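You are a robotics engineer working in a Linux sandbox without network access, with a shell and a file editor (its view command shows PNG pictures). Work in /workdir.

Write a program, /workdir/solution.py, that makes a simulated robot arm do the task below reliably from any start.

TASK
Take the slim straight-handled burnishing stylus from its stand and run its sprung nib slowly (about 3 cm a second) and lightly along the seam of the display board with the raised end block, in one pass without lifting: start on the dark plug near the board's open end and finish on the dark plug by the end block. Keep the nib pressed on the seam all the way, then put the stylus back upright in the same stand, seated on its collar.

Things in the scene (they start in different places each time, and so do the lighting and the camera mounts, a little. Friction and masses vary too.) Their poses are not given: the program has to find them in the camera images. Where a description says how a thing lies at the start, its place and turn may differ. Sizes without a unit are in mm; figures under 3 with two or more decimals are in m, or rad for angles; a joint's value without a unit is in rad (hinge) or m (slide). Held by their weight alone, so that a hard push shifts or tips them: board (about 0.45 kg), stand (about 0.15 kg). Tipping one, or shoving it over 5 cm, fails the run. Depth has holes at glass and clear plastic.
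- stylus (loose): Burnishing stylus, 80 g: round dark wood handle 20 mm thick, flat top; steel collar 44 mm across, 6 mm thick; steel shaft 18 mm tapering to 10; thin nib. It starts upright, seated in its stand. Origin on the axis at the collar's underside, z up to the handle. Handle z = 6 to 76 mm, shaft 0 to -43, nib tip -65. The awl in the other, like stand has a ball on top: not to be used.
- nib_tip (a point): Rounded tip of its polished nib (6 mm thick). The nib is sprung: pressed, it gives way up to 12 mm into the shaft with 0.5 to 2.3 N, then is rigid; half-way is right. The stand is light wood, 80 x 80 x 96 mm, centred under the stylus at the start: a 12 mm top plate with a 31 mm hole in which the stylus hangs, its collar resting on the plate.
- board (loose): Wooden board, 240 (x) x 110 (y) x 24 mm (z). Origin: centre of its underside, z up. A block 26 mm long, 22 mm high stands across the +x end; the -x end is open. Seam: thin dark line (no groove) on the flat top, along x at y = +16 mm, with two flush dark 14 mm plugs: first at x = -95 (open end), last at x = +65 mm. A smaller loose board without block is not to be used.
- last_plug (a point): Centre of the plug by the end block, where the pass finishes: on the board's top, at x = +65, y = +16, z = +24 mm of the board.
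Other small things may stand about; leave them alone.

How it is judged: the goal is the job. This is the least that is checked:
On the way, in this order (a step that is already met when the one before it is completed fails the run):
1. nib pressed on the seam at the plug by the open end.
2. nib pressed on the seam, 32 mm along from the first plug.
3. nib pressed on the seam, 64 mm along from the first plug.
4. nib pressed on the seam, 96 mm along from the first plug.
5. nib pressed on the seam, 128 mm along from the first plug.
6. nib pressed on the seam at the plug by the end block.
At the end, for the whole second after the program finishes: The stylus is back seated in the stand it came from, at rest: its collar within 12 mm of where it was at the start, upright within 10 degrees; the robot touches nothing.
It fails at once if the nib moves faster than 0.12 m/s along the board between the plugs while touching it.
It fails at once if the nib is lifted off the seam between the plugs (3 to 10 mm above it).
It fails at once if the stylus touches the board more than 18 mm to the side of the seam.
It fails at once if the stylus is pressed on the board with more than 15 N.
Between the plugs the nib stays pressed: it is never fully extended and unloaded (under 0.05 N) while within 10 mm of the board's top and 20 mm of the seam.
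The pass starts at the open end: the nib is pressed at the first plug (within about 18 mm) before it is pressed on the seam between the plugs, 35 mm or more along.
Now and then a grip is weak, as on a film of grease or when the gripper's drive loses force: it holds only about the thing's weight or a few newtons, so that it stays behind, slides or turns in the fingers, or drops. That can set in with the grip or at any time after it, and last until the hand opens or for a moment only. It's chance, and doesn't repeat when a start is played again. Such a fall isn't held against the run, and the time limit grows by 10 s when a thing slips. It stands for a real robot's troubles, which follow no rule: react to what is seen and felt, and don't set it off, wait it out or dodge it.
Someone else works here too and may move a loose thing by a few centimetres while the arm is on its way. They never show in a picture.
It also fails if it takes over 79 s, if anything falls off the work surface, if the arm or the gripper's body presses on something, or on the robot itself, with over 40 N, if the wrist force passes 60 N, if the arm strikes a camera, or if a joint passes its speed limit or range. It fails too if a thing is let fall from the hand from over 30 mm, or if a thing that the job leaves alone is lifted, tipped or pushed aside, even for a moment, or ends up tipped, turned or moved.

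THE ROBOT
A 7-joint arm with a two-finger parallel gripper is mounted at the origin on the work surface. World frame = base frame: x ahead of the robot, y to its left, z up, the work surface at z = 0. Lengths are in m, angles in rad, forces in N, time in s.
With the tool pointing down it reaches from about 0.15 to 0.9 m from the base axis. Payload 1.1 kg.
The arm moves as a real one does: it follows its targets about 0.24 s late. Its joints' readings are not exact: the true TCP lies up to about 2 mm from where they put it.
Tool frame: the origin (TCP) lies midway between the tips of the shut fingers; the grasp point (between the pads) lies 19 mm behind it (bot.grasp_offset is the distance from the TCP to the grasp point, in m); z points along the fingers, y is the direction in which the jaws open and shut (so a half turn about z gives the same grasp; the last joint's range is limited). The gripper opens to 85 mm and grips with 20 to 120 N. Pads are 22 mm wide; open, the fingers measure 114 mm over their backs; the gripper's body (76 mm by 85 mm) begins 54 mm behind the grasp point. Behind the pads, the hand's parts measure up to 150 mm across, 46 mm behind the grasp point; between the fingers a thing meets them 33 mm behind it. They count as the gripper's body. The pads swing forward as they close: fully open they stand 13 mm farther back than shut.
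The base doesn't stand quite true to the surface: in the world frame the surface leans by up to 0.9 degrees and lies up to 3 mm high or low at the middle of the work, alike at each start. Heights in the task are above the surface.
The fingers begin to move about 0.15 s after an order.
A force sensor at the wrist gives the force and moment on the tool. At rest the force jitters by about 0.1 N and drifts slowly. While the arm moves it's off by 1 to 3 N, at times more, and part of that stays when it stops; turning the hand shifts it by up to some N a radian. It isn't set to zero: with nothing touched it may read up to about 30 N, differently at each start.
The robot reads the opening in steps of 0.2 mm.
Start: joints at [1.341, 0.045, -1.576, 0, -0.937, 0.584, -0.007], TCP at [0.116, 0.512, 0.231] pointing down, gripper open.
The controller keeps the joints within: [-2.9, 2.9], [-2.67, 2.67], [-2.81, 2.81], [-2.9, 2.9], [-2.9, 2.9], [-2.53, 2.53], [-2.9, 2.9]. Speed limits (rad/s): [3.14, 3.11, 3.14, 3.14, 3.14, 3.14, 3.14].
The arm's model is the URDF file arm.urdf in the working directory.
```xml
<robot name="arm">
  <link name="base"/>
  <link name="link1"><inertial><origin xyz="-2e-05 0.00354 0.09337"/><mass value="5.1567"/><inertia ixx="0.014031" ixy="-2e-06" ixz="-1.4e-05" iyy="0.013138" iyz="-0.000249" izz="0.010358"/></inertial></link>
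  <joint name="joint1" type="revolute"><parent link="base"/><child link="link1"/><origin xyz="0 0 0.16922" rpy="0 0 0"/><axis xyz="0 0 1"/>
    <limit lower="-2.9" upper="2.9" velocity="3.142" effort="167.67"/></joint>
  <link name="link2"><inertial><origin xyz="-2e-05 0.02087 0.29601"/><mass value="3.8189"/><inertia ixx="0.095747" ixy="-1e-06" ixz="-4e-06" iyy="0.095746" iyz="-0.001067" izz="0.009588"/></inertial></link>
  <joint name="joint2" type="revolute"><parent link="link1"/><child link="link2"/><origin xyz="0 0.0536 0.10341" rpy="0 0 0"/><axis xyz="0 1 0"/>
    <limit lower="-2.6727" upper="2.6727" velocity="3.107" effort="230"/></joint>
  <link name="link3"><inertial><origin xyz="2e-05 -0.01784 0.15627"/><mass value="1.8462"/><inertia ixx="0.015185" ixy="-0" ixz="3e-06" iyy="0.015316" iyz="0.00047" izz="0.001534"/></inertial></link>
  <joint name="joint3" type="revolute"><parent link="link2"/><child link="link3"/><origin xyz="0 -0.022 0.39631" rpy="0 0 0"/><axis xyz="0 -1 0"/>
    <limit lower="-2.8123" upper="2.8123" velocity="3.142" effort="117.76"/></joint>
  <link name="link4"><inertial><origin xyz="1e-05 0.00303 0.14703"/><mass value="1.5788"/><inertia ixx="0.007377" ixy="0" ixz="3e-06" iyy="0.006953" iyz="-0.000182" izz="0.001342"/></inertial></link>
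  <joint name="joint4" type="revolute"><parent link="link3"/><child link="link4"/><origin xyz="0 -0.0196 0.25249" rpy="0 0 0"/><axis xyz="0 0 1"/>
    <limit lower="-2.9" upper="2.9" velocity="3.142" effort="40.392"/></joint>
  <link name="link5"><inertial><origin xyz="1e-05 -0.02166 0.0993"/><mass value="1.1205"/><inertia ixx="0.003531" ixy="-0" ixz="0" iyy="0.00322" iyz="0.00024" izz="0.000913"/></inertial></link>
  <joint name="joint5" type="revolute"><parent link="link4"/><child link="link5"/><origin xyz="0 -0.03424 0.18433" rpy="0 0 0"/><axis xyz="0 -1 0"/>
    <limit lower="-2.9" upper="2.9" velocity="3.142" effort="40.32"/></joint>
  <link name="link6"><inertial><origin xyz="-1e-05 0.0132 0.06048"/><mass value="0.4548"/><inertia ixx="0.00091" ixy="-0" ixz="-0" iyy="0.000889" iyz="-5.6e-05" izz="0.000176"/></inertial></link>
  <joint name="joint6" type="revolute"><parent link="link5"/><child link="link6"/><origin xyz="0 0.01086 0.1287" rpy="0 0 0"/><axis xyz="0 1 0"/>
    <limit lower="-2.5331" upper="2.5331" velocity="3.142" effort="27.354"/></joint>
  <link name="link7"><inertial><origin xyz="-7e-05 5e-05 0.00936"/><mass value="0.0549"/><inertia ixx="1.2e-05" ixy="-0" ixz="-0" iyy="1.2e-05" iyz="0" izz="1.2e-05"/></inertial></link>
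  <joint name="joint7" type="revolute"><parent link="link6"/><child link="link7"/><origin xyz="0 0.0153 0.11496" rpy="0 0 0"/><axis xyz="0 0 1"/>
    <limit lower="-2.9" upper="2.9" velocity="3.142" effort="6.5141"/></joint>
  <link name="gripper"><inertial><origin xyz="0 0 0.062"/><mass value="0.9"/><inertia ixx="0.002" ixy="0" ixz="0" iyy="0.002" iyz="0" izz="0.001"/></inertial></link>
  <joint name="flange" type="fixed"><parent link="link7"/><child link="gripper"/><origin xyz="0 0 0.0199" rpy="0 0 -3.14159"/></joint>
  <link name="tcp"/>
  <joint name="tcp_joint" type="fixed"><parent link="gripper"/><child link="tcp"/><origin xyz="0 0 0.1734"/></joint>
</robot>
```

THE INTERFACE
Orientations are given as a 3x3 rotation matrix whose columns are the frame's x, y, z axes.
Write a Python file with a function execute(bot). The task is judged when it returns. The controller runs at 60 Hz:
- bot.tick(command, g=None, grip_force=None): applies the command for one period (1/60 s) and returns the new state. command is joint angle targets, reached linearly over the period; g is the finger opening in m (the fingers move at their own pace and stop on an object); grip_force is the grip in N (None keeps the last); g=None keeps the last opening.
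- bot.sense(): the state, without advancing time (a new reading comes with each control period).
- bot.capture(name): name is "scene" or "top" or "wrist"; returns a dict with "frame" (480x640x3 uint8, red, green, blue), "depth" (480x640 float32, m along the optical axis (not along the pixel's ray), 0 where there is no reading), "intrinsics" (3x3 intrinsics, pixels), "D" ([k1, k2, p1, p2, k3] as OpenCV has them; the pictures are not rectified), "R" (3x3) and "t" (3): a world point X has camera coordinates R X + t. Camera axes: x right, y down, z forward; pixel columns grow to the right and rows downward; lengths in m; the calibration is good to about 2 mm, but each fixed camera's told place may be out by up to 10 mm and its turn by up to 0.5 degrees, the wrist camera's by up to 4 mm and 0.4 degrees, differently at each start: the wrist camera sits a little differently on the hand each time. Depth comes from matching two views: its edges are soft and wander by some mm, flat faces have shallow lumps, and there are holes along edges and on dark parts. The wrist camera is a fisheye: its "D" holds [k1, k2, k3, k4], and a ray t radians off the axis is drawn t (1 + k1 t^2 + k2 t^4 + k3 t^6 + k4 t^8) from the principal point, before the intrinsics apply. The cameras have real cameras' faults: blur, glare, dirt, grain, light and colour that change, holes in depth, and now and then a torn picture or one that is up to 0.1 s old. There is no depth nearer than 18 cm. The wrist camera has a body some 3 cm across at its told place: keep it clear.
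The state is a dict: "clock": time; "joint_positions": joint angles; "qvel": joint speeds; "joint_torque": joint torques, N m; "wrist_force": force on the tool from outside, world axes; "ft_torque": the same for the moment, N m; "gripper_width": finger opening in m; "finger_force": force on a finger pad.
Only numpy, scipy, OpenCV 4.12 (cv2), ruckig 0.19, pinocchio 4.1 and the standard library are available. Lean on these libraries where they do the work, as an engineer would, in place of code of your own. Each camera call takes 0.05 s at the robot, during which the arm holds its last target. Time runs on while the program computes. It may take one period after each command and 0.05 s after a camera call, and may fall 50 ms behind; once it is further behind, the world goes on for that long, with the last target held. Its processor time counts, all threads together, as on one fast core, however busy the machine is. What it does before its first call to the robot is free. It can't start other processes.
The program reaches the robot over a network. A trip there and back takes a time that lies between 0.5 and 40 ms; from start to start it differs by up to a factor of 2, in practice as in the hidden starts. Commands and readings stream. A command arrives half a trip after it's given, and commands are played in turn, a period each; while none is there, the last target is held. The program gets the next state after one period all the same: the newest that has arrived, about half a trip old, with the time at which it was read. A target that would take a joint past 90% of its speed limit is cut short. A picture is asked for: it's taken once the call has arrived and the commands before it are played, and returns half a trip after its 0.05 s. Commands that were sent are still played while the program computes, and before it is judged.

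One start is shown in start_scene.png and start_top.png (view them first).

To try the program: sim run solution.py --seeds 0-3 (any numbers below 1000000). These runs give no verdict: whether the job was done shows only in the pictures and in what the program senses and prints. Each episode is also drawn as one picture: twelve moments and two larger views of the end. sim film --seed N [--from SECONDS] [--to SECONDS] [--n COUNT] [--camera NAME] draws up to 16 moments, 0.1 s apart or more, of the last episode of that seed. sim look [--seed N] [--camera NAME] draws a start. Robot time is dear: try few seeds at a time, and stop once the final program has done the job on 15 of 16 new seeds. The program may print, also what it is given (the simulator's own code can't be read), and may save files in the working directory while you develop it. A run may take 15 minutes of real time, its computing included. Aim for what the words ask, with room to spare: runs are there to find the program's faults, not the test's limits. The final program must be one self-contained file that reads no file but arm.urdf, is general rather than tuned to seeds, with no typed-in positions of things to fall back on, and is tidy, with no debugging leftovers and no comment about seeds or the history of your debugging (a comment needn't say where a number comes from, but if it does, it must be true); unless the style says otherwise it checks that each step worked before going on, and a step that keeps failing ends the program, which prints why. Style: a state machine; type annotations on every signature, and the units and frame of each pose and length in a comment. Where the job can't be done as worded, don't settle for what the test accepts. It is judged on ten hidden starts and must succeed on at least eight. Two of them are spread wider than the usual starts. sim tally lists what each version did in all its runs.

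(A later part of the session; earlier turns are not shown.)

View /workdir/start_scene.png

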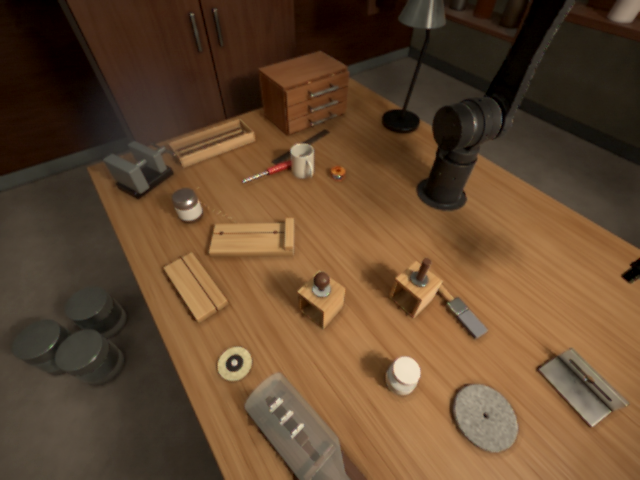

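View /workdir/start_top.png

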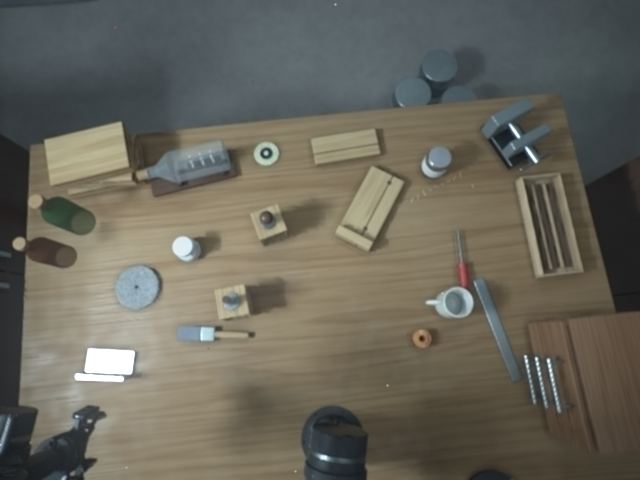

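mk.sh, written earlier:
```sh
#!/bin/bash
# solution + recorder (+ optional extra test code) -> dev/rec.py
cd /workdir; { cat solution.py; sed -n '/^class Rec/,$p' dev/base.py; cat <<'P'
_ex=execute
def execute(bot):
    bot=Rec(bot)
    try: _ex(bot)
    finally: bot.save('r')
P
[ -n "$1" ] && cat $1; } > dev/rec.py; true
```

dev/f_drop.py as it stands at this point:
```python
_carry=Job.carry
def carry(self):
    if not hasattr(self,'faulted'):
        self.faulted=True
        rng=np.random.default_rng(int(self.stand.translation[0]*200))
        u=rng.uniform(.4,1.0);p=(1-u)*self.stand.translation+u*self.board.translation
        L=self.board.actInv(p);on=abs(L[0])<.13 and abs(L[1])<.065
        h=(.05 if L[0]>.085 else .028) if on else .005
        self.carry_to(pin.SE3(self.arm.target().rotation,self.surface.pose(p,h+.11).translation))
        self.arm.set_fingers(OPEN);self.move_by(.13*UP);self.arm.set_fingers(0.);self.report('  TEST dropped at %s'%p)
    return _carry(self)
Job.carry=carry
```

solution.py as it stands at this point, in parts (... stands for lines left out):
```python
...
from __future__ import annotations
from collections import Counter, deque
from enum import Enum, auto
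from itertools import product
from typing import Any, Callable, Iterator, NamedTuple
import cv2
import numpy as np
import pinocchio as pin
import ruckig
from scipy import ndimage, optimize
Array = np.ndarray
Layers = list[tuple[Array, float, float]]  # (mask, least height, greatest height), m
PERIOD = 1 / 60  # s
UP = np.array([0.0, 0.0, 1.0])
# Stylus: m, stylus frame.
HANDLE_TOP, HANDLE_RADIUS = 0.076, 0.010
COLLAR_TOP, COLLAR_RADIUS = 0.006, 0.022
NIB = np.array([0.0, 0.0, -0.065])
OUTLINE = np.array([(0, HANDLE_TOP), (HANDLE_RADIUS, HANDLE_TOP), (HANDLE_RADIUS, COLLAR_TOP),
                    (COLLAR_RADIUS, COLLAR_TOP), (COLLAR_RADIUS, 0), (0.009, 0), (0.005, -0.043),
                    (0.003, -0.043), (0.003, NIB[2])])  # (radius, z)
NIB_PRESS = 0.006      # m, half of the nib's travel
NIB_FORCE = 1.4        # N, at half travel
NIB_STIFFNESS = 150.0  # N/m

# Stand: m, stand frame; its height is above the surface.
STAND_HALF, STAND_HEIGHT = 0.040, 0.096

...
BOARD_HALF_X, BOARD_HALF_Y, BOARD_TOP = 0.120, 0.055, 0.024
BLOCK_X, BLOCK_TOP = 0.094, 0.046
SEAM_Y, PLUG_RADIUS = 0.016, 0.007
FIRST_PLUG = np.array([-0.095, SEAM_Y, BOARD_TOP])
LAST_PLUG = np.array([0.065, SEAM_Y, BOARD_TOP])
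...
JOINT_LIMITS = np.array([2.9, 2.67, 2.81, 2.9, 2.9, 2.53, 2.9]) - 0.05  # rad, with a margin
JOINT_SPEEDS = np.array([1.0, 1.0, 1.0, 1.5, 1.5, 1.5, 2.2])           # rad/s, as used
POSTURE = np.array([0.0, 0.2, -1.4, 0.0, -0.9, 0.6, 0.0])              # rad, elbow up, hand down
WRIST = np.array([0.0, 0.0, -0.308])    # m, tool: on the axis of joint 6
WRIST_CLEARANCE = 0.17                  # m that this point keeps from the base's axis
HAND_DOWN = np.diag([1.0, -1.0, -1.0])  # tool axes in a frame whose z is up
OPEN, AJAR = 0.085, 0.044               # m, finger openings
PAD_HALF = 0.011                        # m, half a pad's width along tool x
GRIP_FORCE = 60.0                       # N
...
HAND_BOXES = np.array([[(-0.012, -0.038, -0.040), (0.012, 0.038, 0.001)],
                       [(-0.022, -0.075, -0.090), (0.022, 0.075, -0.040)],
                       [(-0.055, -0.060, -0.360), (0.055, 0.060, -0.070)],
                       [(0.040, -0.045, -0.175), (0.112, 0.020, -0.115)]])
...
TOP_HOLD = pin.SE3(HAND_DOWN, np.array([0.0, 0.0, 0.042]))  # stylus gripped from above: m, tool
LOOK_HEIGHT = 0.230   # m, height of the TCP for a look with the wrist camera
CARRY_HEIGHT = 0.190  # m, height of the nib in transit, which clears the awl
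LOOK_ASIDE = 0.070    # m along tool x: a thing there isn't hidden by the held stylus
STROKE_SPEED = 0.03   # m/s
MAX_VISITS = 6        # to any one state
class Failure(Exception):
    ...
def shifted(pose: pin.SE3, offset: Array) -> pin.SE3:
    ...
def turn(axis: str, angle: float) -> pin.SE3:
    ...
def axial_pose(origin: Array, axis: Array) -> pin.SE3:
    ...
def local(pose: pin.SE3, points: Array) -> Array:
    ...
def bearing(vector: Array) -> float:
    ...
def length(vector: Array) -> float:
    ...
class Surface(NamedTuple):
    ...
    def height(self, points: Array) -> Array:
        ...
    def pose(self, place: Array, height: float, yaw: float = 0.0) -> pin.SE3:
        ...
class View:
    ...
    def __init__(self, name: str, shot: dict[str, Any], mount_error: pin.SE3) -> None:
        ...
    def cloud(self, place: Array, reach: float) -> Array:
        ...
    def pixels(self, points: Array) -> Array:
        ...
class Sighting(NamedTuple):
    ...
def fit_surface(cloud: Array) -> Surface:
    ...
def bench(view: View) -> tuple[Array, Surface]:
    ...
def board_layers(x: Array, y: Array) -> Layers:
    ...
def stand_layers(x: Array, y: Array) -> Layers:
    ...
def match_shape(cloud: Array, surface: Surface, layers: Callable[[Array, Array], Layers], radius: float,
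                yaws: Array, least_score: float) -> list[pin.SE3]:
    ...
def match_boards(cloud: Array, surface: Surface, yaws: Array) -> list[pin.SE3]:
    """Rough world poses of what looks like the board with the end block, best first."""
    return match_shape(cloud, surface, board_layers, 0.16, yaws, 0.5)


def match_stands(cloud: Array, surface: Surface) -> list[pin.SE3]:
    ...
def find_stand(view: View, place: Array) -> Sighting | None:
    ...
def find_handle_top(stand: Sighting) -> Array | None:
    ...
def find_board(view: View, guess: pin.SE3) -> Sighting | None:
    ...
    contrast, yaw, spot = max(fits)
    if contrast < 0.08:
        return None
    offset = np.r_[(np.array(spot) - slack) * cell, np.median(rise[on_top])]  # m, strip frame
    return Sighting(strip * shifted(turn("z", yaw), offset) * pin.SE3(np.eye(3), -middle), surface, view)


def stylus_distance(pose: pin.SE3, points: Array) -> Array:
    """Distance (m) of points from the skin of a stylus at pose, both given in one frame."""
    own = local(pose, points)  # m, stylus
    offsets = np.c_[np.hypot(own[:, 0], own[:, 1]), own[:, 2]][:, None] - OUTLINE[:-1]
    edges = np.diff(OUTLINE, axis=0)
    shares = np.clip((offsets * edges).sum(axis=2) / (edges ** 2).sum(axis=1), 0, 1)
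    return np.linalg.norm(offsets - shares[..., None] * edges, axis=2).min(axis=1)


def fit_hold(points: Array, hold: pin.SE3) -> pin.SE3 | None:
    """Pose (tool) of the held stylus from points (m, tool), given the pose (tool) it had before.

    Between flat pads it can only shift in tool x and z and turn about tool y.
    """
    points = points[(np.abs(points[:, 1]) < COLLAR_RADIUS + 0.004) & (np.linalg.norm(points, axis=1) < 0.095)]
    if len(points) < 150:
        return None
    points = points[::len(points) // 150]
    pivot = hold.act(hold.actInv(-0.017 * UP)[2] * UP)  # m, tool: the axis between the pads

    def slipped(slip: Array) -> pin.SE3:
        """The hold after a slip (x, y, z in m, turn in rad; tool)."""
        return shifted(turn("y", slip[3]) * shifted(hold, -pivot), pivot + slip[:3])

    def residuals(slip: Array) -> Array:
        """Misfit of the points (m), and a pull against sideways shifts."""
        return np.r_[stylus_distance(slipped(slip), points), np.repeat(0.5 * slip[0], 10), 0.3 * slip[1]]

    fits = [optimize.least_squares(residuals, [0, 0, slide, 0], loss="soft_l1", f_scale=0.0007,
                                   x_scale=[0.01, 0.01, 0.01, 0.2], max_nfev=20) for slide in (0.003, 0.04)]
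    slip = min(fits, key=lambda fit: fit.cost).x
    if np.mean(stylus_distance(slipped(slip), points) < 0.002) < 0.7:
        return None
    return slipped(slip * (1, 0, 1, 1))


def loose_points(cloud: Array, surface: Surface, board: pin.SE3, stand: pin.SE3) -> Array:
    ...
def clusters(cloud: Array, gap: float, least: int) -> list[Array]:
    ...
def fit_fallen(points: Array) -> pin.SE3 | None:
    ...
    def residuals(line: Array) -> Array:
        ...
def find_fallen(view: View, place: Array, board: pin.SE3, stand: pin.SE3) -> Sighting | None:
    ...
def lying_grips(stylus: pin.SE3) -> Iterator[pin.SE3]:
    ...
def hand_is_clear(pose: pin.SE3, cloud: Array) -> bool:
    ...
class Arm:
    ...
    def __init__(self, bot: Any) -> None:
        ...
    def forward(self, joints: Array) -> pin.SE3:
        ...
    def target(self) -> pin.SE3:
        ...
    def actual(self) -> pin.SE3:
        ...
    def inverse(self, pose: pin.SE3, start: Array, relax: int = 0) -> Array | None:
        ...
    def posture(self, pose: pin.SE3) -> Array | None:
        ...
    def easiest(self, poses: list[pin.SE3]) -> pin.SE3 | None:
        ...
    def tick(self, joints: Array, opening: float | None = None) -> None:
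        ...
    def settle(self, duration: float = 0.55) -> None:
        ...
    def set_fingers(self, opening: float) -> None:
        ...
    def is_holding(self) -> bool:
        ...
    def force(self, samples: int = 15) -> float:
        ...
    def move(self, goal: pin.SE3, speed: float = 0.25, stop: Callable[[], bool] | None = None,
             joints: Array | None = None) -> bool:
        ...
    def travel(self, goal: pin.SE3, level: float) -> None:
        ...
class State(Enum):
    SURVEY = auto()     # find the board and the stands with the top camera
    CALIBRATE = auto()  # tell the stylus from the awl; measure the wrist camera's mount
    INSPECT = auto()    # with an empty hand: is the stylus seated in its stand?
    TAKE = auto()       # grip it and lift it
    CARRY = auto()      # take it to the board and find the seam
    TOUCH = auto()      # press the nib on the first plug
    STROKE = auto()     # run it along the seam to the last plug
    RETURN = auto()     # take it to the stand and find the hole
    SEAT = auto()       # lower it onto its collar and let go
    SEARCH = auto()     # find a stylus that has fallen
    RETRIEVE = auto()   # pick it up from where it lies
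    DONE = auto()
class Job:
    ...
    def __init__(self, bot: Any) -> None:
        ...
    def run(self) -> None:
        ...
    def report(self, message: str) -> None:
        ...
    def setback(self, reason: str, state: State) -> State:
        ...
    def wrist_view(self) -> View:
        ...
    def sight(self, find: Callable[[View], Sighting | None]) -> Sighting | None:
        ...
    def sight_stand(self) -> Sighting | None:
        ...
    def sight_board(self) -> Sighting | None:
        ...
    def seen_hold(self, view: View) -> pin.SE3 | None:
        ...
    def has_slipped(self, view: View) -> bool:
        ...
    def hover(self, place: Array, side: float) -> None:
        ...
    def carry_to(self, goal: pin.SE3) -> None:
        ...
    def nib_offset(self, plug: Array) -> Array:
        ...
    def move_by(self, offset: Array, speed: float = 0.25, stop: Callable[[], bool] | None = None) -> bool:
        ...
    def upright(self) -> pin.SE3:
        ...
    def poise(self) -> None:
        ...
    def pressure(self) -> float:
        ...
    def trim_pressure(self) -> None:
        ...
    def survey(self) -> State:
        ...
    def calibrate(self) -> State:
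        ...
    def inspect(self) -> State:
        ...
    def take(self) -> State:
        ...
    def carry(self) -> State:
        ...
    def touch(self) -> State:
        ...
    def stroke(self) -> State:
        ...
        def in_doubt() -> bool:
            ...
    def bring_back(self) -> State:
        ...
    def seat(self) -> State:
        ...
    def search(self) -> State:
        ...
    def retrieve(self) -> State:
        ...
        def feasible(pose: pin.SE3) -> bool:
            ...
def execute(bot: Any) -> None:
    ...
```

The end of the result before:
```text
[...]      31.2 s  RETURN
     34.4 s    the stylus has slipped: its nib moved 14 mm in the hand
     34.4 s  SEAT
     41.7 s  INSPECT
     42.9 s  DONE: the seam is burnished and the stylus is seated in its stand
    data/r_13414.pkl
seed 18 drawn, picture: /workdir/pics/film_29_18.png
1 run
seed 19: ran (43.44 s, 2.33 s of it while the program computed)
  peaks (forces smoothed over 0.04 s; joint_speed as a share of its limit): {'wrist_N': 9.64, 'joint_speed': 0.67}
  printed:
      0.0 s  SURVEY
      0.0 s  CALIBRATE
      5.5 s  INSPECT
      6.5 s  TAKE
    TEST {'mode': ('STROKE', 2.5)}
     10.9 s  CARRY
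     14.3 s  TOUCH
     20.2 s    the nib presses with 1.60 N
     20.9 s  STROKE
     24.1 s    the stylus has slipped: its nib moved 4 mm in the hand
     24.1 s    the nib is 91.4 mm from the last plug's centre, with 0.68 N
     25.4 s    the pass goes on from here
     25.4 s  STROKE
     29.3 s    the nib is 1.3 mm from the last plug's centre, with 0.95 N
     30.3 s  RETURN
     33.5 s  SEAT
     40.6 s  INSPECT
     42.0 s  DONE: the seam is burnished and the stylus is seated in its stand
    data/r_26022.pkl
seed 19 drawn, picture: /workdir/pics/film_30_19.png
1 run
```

```bash
cd /workdir; python3 - <<'E'
s=open('solution.py').read()
def rep(a,b,n=1):
    global s
    assert s.count(a)==n,a
    s=s.replace(a,b)
rep('''def stylus_distance(pose: pin.SE3, points: Array) -> Array:
    """Distance (m) of points from the skin of a stylus at pose, both given in one frame."""''','''def stylus_distance(pose: pin.SE3, points: Array, outline: Array = OUTLINE) -> Array:
    """Distance (m) of points from the outline (m, stylus) of a stylus at pose, both given in one frame."""''')
rep("- OUTLINE[:-1]","- outline[:-1]");rep("np.diff(OUTLINE,","np.diff(outline,")
rep("stylus_distance(slipped(slip), points)","stylus_distance(slipped(slip), points, UPPER_OUTLINE)",2)
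rep("NIB_PRESS = 0.006","UPPER_OUTLINE = OUTLINE[:4]  # what the wrist camera sees of it while it is held\nNIB_PRESS = 0.006")
rep("0.16, yaws, 0.5)","0.16, yaws, 0.45)")
open('solution.py','w').write(s)
E
bash dev/mk.sh dev/f_slide.py; for s in 16 17; do sim run dev/rec.py --seeds $s | grep -vE ' s  [A-Z]+$|drawn|printed'; done
sed -e 's/_carry=Job.carry/_carry=Job.bring_back/; s/Job.carry=carry/Job.bring_back=carry/' dev/f_drop.py > dev/f_drop2.py; bash dev/mk.sh dev/f_drop2.py;  sim run dev/rec.py --seeds 20-23 | grep -vE 'SURVEY|CALIB|drawn|printed'
```

```text
seed 16: ran (60.81 s, 2.34 s of it while the program computed)
  peaks (forces smoothed over 0.04 s; joint_speed as a share of its limit): {'wrist_N': 7.78, 'joint_speed': 0.67}; upsets: ['board was moved 20 mm at 14.1 s']
    TEST {'mode': ('CARRY', 1.3)}
     14.6 s    the stylus has slipped: its nib moved 15 mm in the hand
     14.6 s    it needs a fresh grip
     40.1 s    the nib presses with 1.37 N
     46.9 s    the nib is 1.1 mm from the last plug's centre, with 1.44 N
     59.3 s  DONE: the seam is burnished and the stylus is seated in its stand
    data/r_67929.pkl
1 run
seed 17: ran (48.43 s, 2.1 s of it while the program computed)
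  peaks (forces smoothed over 0.04 s; joint_speed as a share of its limit): {'wrist_N': 9.72, 'joint_speed': 0.67}
    TEST {'mode': ('TAKE', 0)}
     11.1 s    the stylus has slipped: its nib moved 20 mm in the hand
     12.2 s    the grip didn't hold
     27.5 s    the nib presses with 1.41 N
     34.3 s    the nib is 0.7 mm from the last plug's centre, with 1.50 N
     46.9 s  DONE: the seam is burnished and the stylus is seated in its stand
    data/r_3935.pkl
1 run
seed 20: ran (64.95 s, 2.8 s of it while the program computed)
  peaks (forces smoothed over 0.04 s; joint_speed as a share of its limit): {'wrist_N': 8.14, 'joint_speed': 0.67}; upsets: ['board was moved 26 mm at 14.6 s']
      6.2 s  INSPECT
      7.1 s  TAKE
     11.6 s  CARRY
     15.1 s  TOUCH
     21.0 s    the nib presses with 1.39 N
     21.5 s  STROKE
     27.8 s    the nib is 2.7 mm from the last plug's centre, with 1.46 N
     28.8 s  RETURN
     34.2 s    TEST dropped at [ 0.55066428 -0.03086207  0.02524042]
     34.2 s    the stylus has dropped
     34.2 s  INSPECT
     36.0 s    the stylus is not in its stand
     36.0 s  SEARCH
     41.4 s  RETRIEVE
     48.5 s  SEAT
     59.9 s  INSPECT
     63.4 s  DONE: the seam is burnished and the stylus is seated in its stand
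    data/r_43895.pkl
seed 21: ran (64.31 s, 2.88 s of it while the program computed)
  peaks (forces smoothed over 0.04 s; joint_speed as a share of its limit): {'wrist_N': 6.25, 'joint_speed': 0.68}
      6.1 s  INSPECT
      7.1 s  TAKE
     11.6 s  CARRY
     15.3 s  TOUCH
     21.2 s    the nib presses with 1.42 N
     21.8 s  STROKE
     28.0 s    the nib is 0.6 mm from the last plug's centre, with 1.08 N
     29.0 s  RETURN
     35.1 s    TEST dropped at [ 0.55212292 -0.10798146  0.0248076 ]
     35.1 s    the stylus has dropped
     35.1 s  INSPECT
     37.1 s    the stylus is not in its stand
     37.1 s  SEARCH
     42.7 s  RETRIEVE
     49.3 s  SEAT
     59.2 s  INSPECT
     62.7 s  DONE: the seam is burnished and the stylus is seated in its stand
    data/r_19673.pkl
seed 22: ran (62.47 s, 2.78 s of it while the program computed)
  peaks (forces smoothed over 0.04 s; joint_speed as a share of its limit): {'wrist_N': 16.64, 'joint_speed': 0.67}
      5.8 s  INSPECT
      6.8 s  TAKE
     11.3 s  CARRY
     15.1 s  TOUCH
     21.1 s    the nib presses with 1.37 N
     21.7 s  STROKE
     27.9 s    the nib is 0.7 mm from the last plug's centre, with 1.57 N
     28.9 s  RETURN
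     34.4 s    TEST dropped at [ 0.63217851 -0.17188393  0.00684535]
     34.4 s    the stylus has dropped
     34.4 s  INSPECT
     36.5 s    the stylus is not in its stand
     36.5 s  SEARCH
     42.3 s  RETRIEVE
     48.8 s  SEAT
     58.6 s  INSPECT
     60.9 s  DONE: the seam is burnished and the stylus is seated in its stand
    data/r_41427.pkl
seed 23: ran (63.65 s, 2.83 s of it while the program computed)
  peaks (forces smoothed over 0.04 s; joint_speed as a share of its limit): {'wrist_N': 9.69, 'joint_speed': 0.68}; upsets: ['board was moved 27 mm at 14.5 s']
      6.1 s  INSPECT
      7.0 s  TAKE
     11.5 s  CARRY
     15.1 s  TOUCH
     21.1 s    the nib presses with 1.56 N
     21.8 s  STROKE
     27.9 s    the nib is 0.8 mm from the last plug's centre, with 1.18 N
     28.9 s  RETURN
     34.7 s    TEST dropped at [ 0.63527028 -0.15316607  0.01124871]
     34.7 s    the stylus has dropped
     34.7 s  INSPECT
     36.7 s    the stylus is not in its stand
     36.7 s  SEARCH
     42.7 s  RETRIEVE
     49.3 s  SEAT
     59.8 s  INSPECT
     62.1 s  DONE: the seam is burnished and the stylus is seated in its stand
    data/r_31901.pkl
4 run
```

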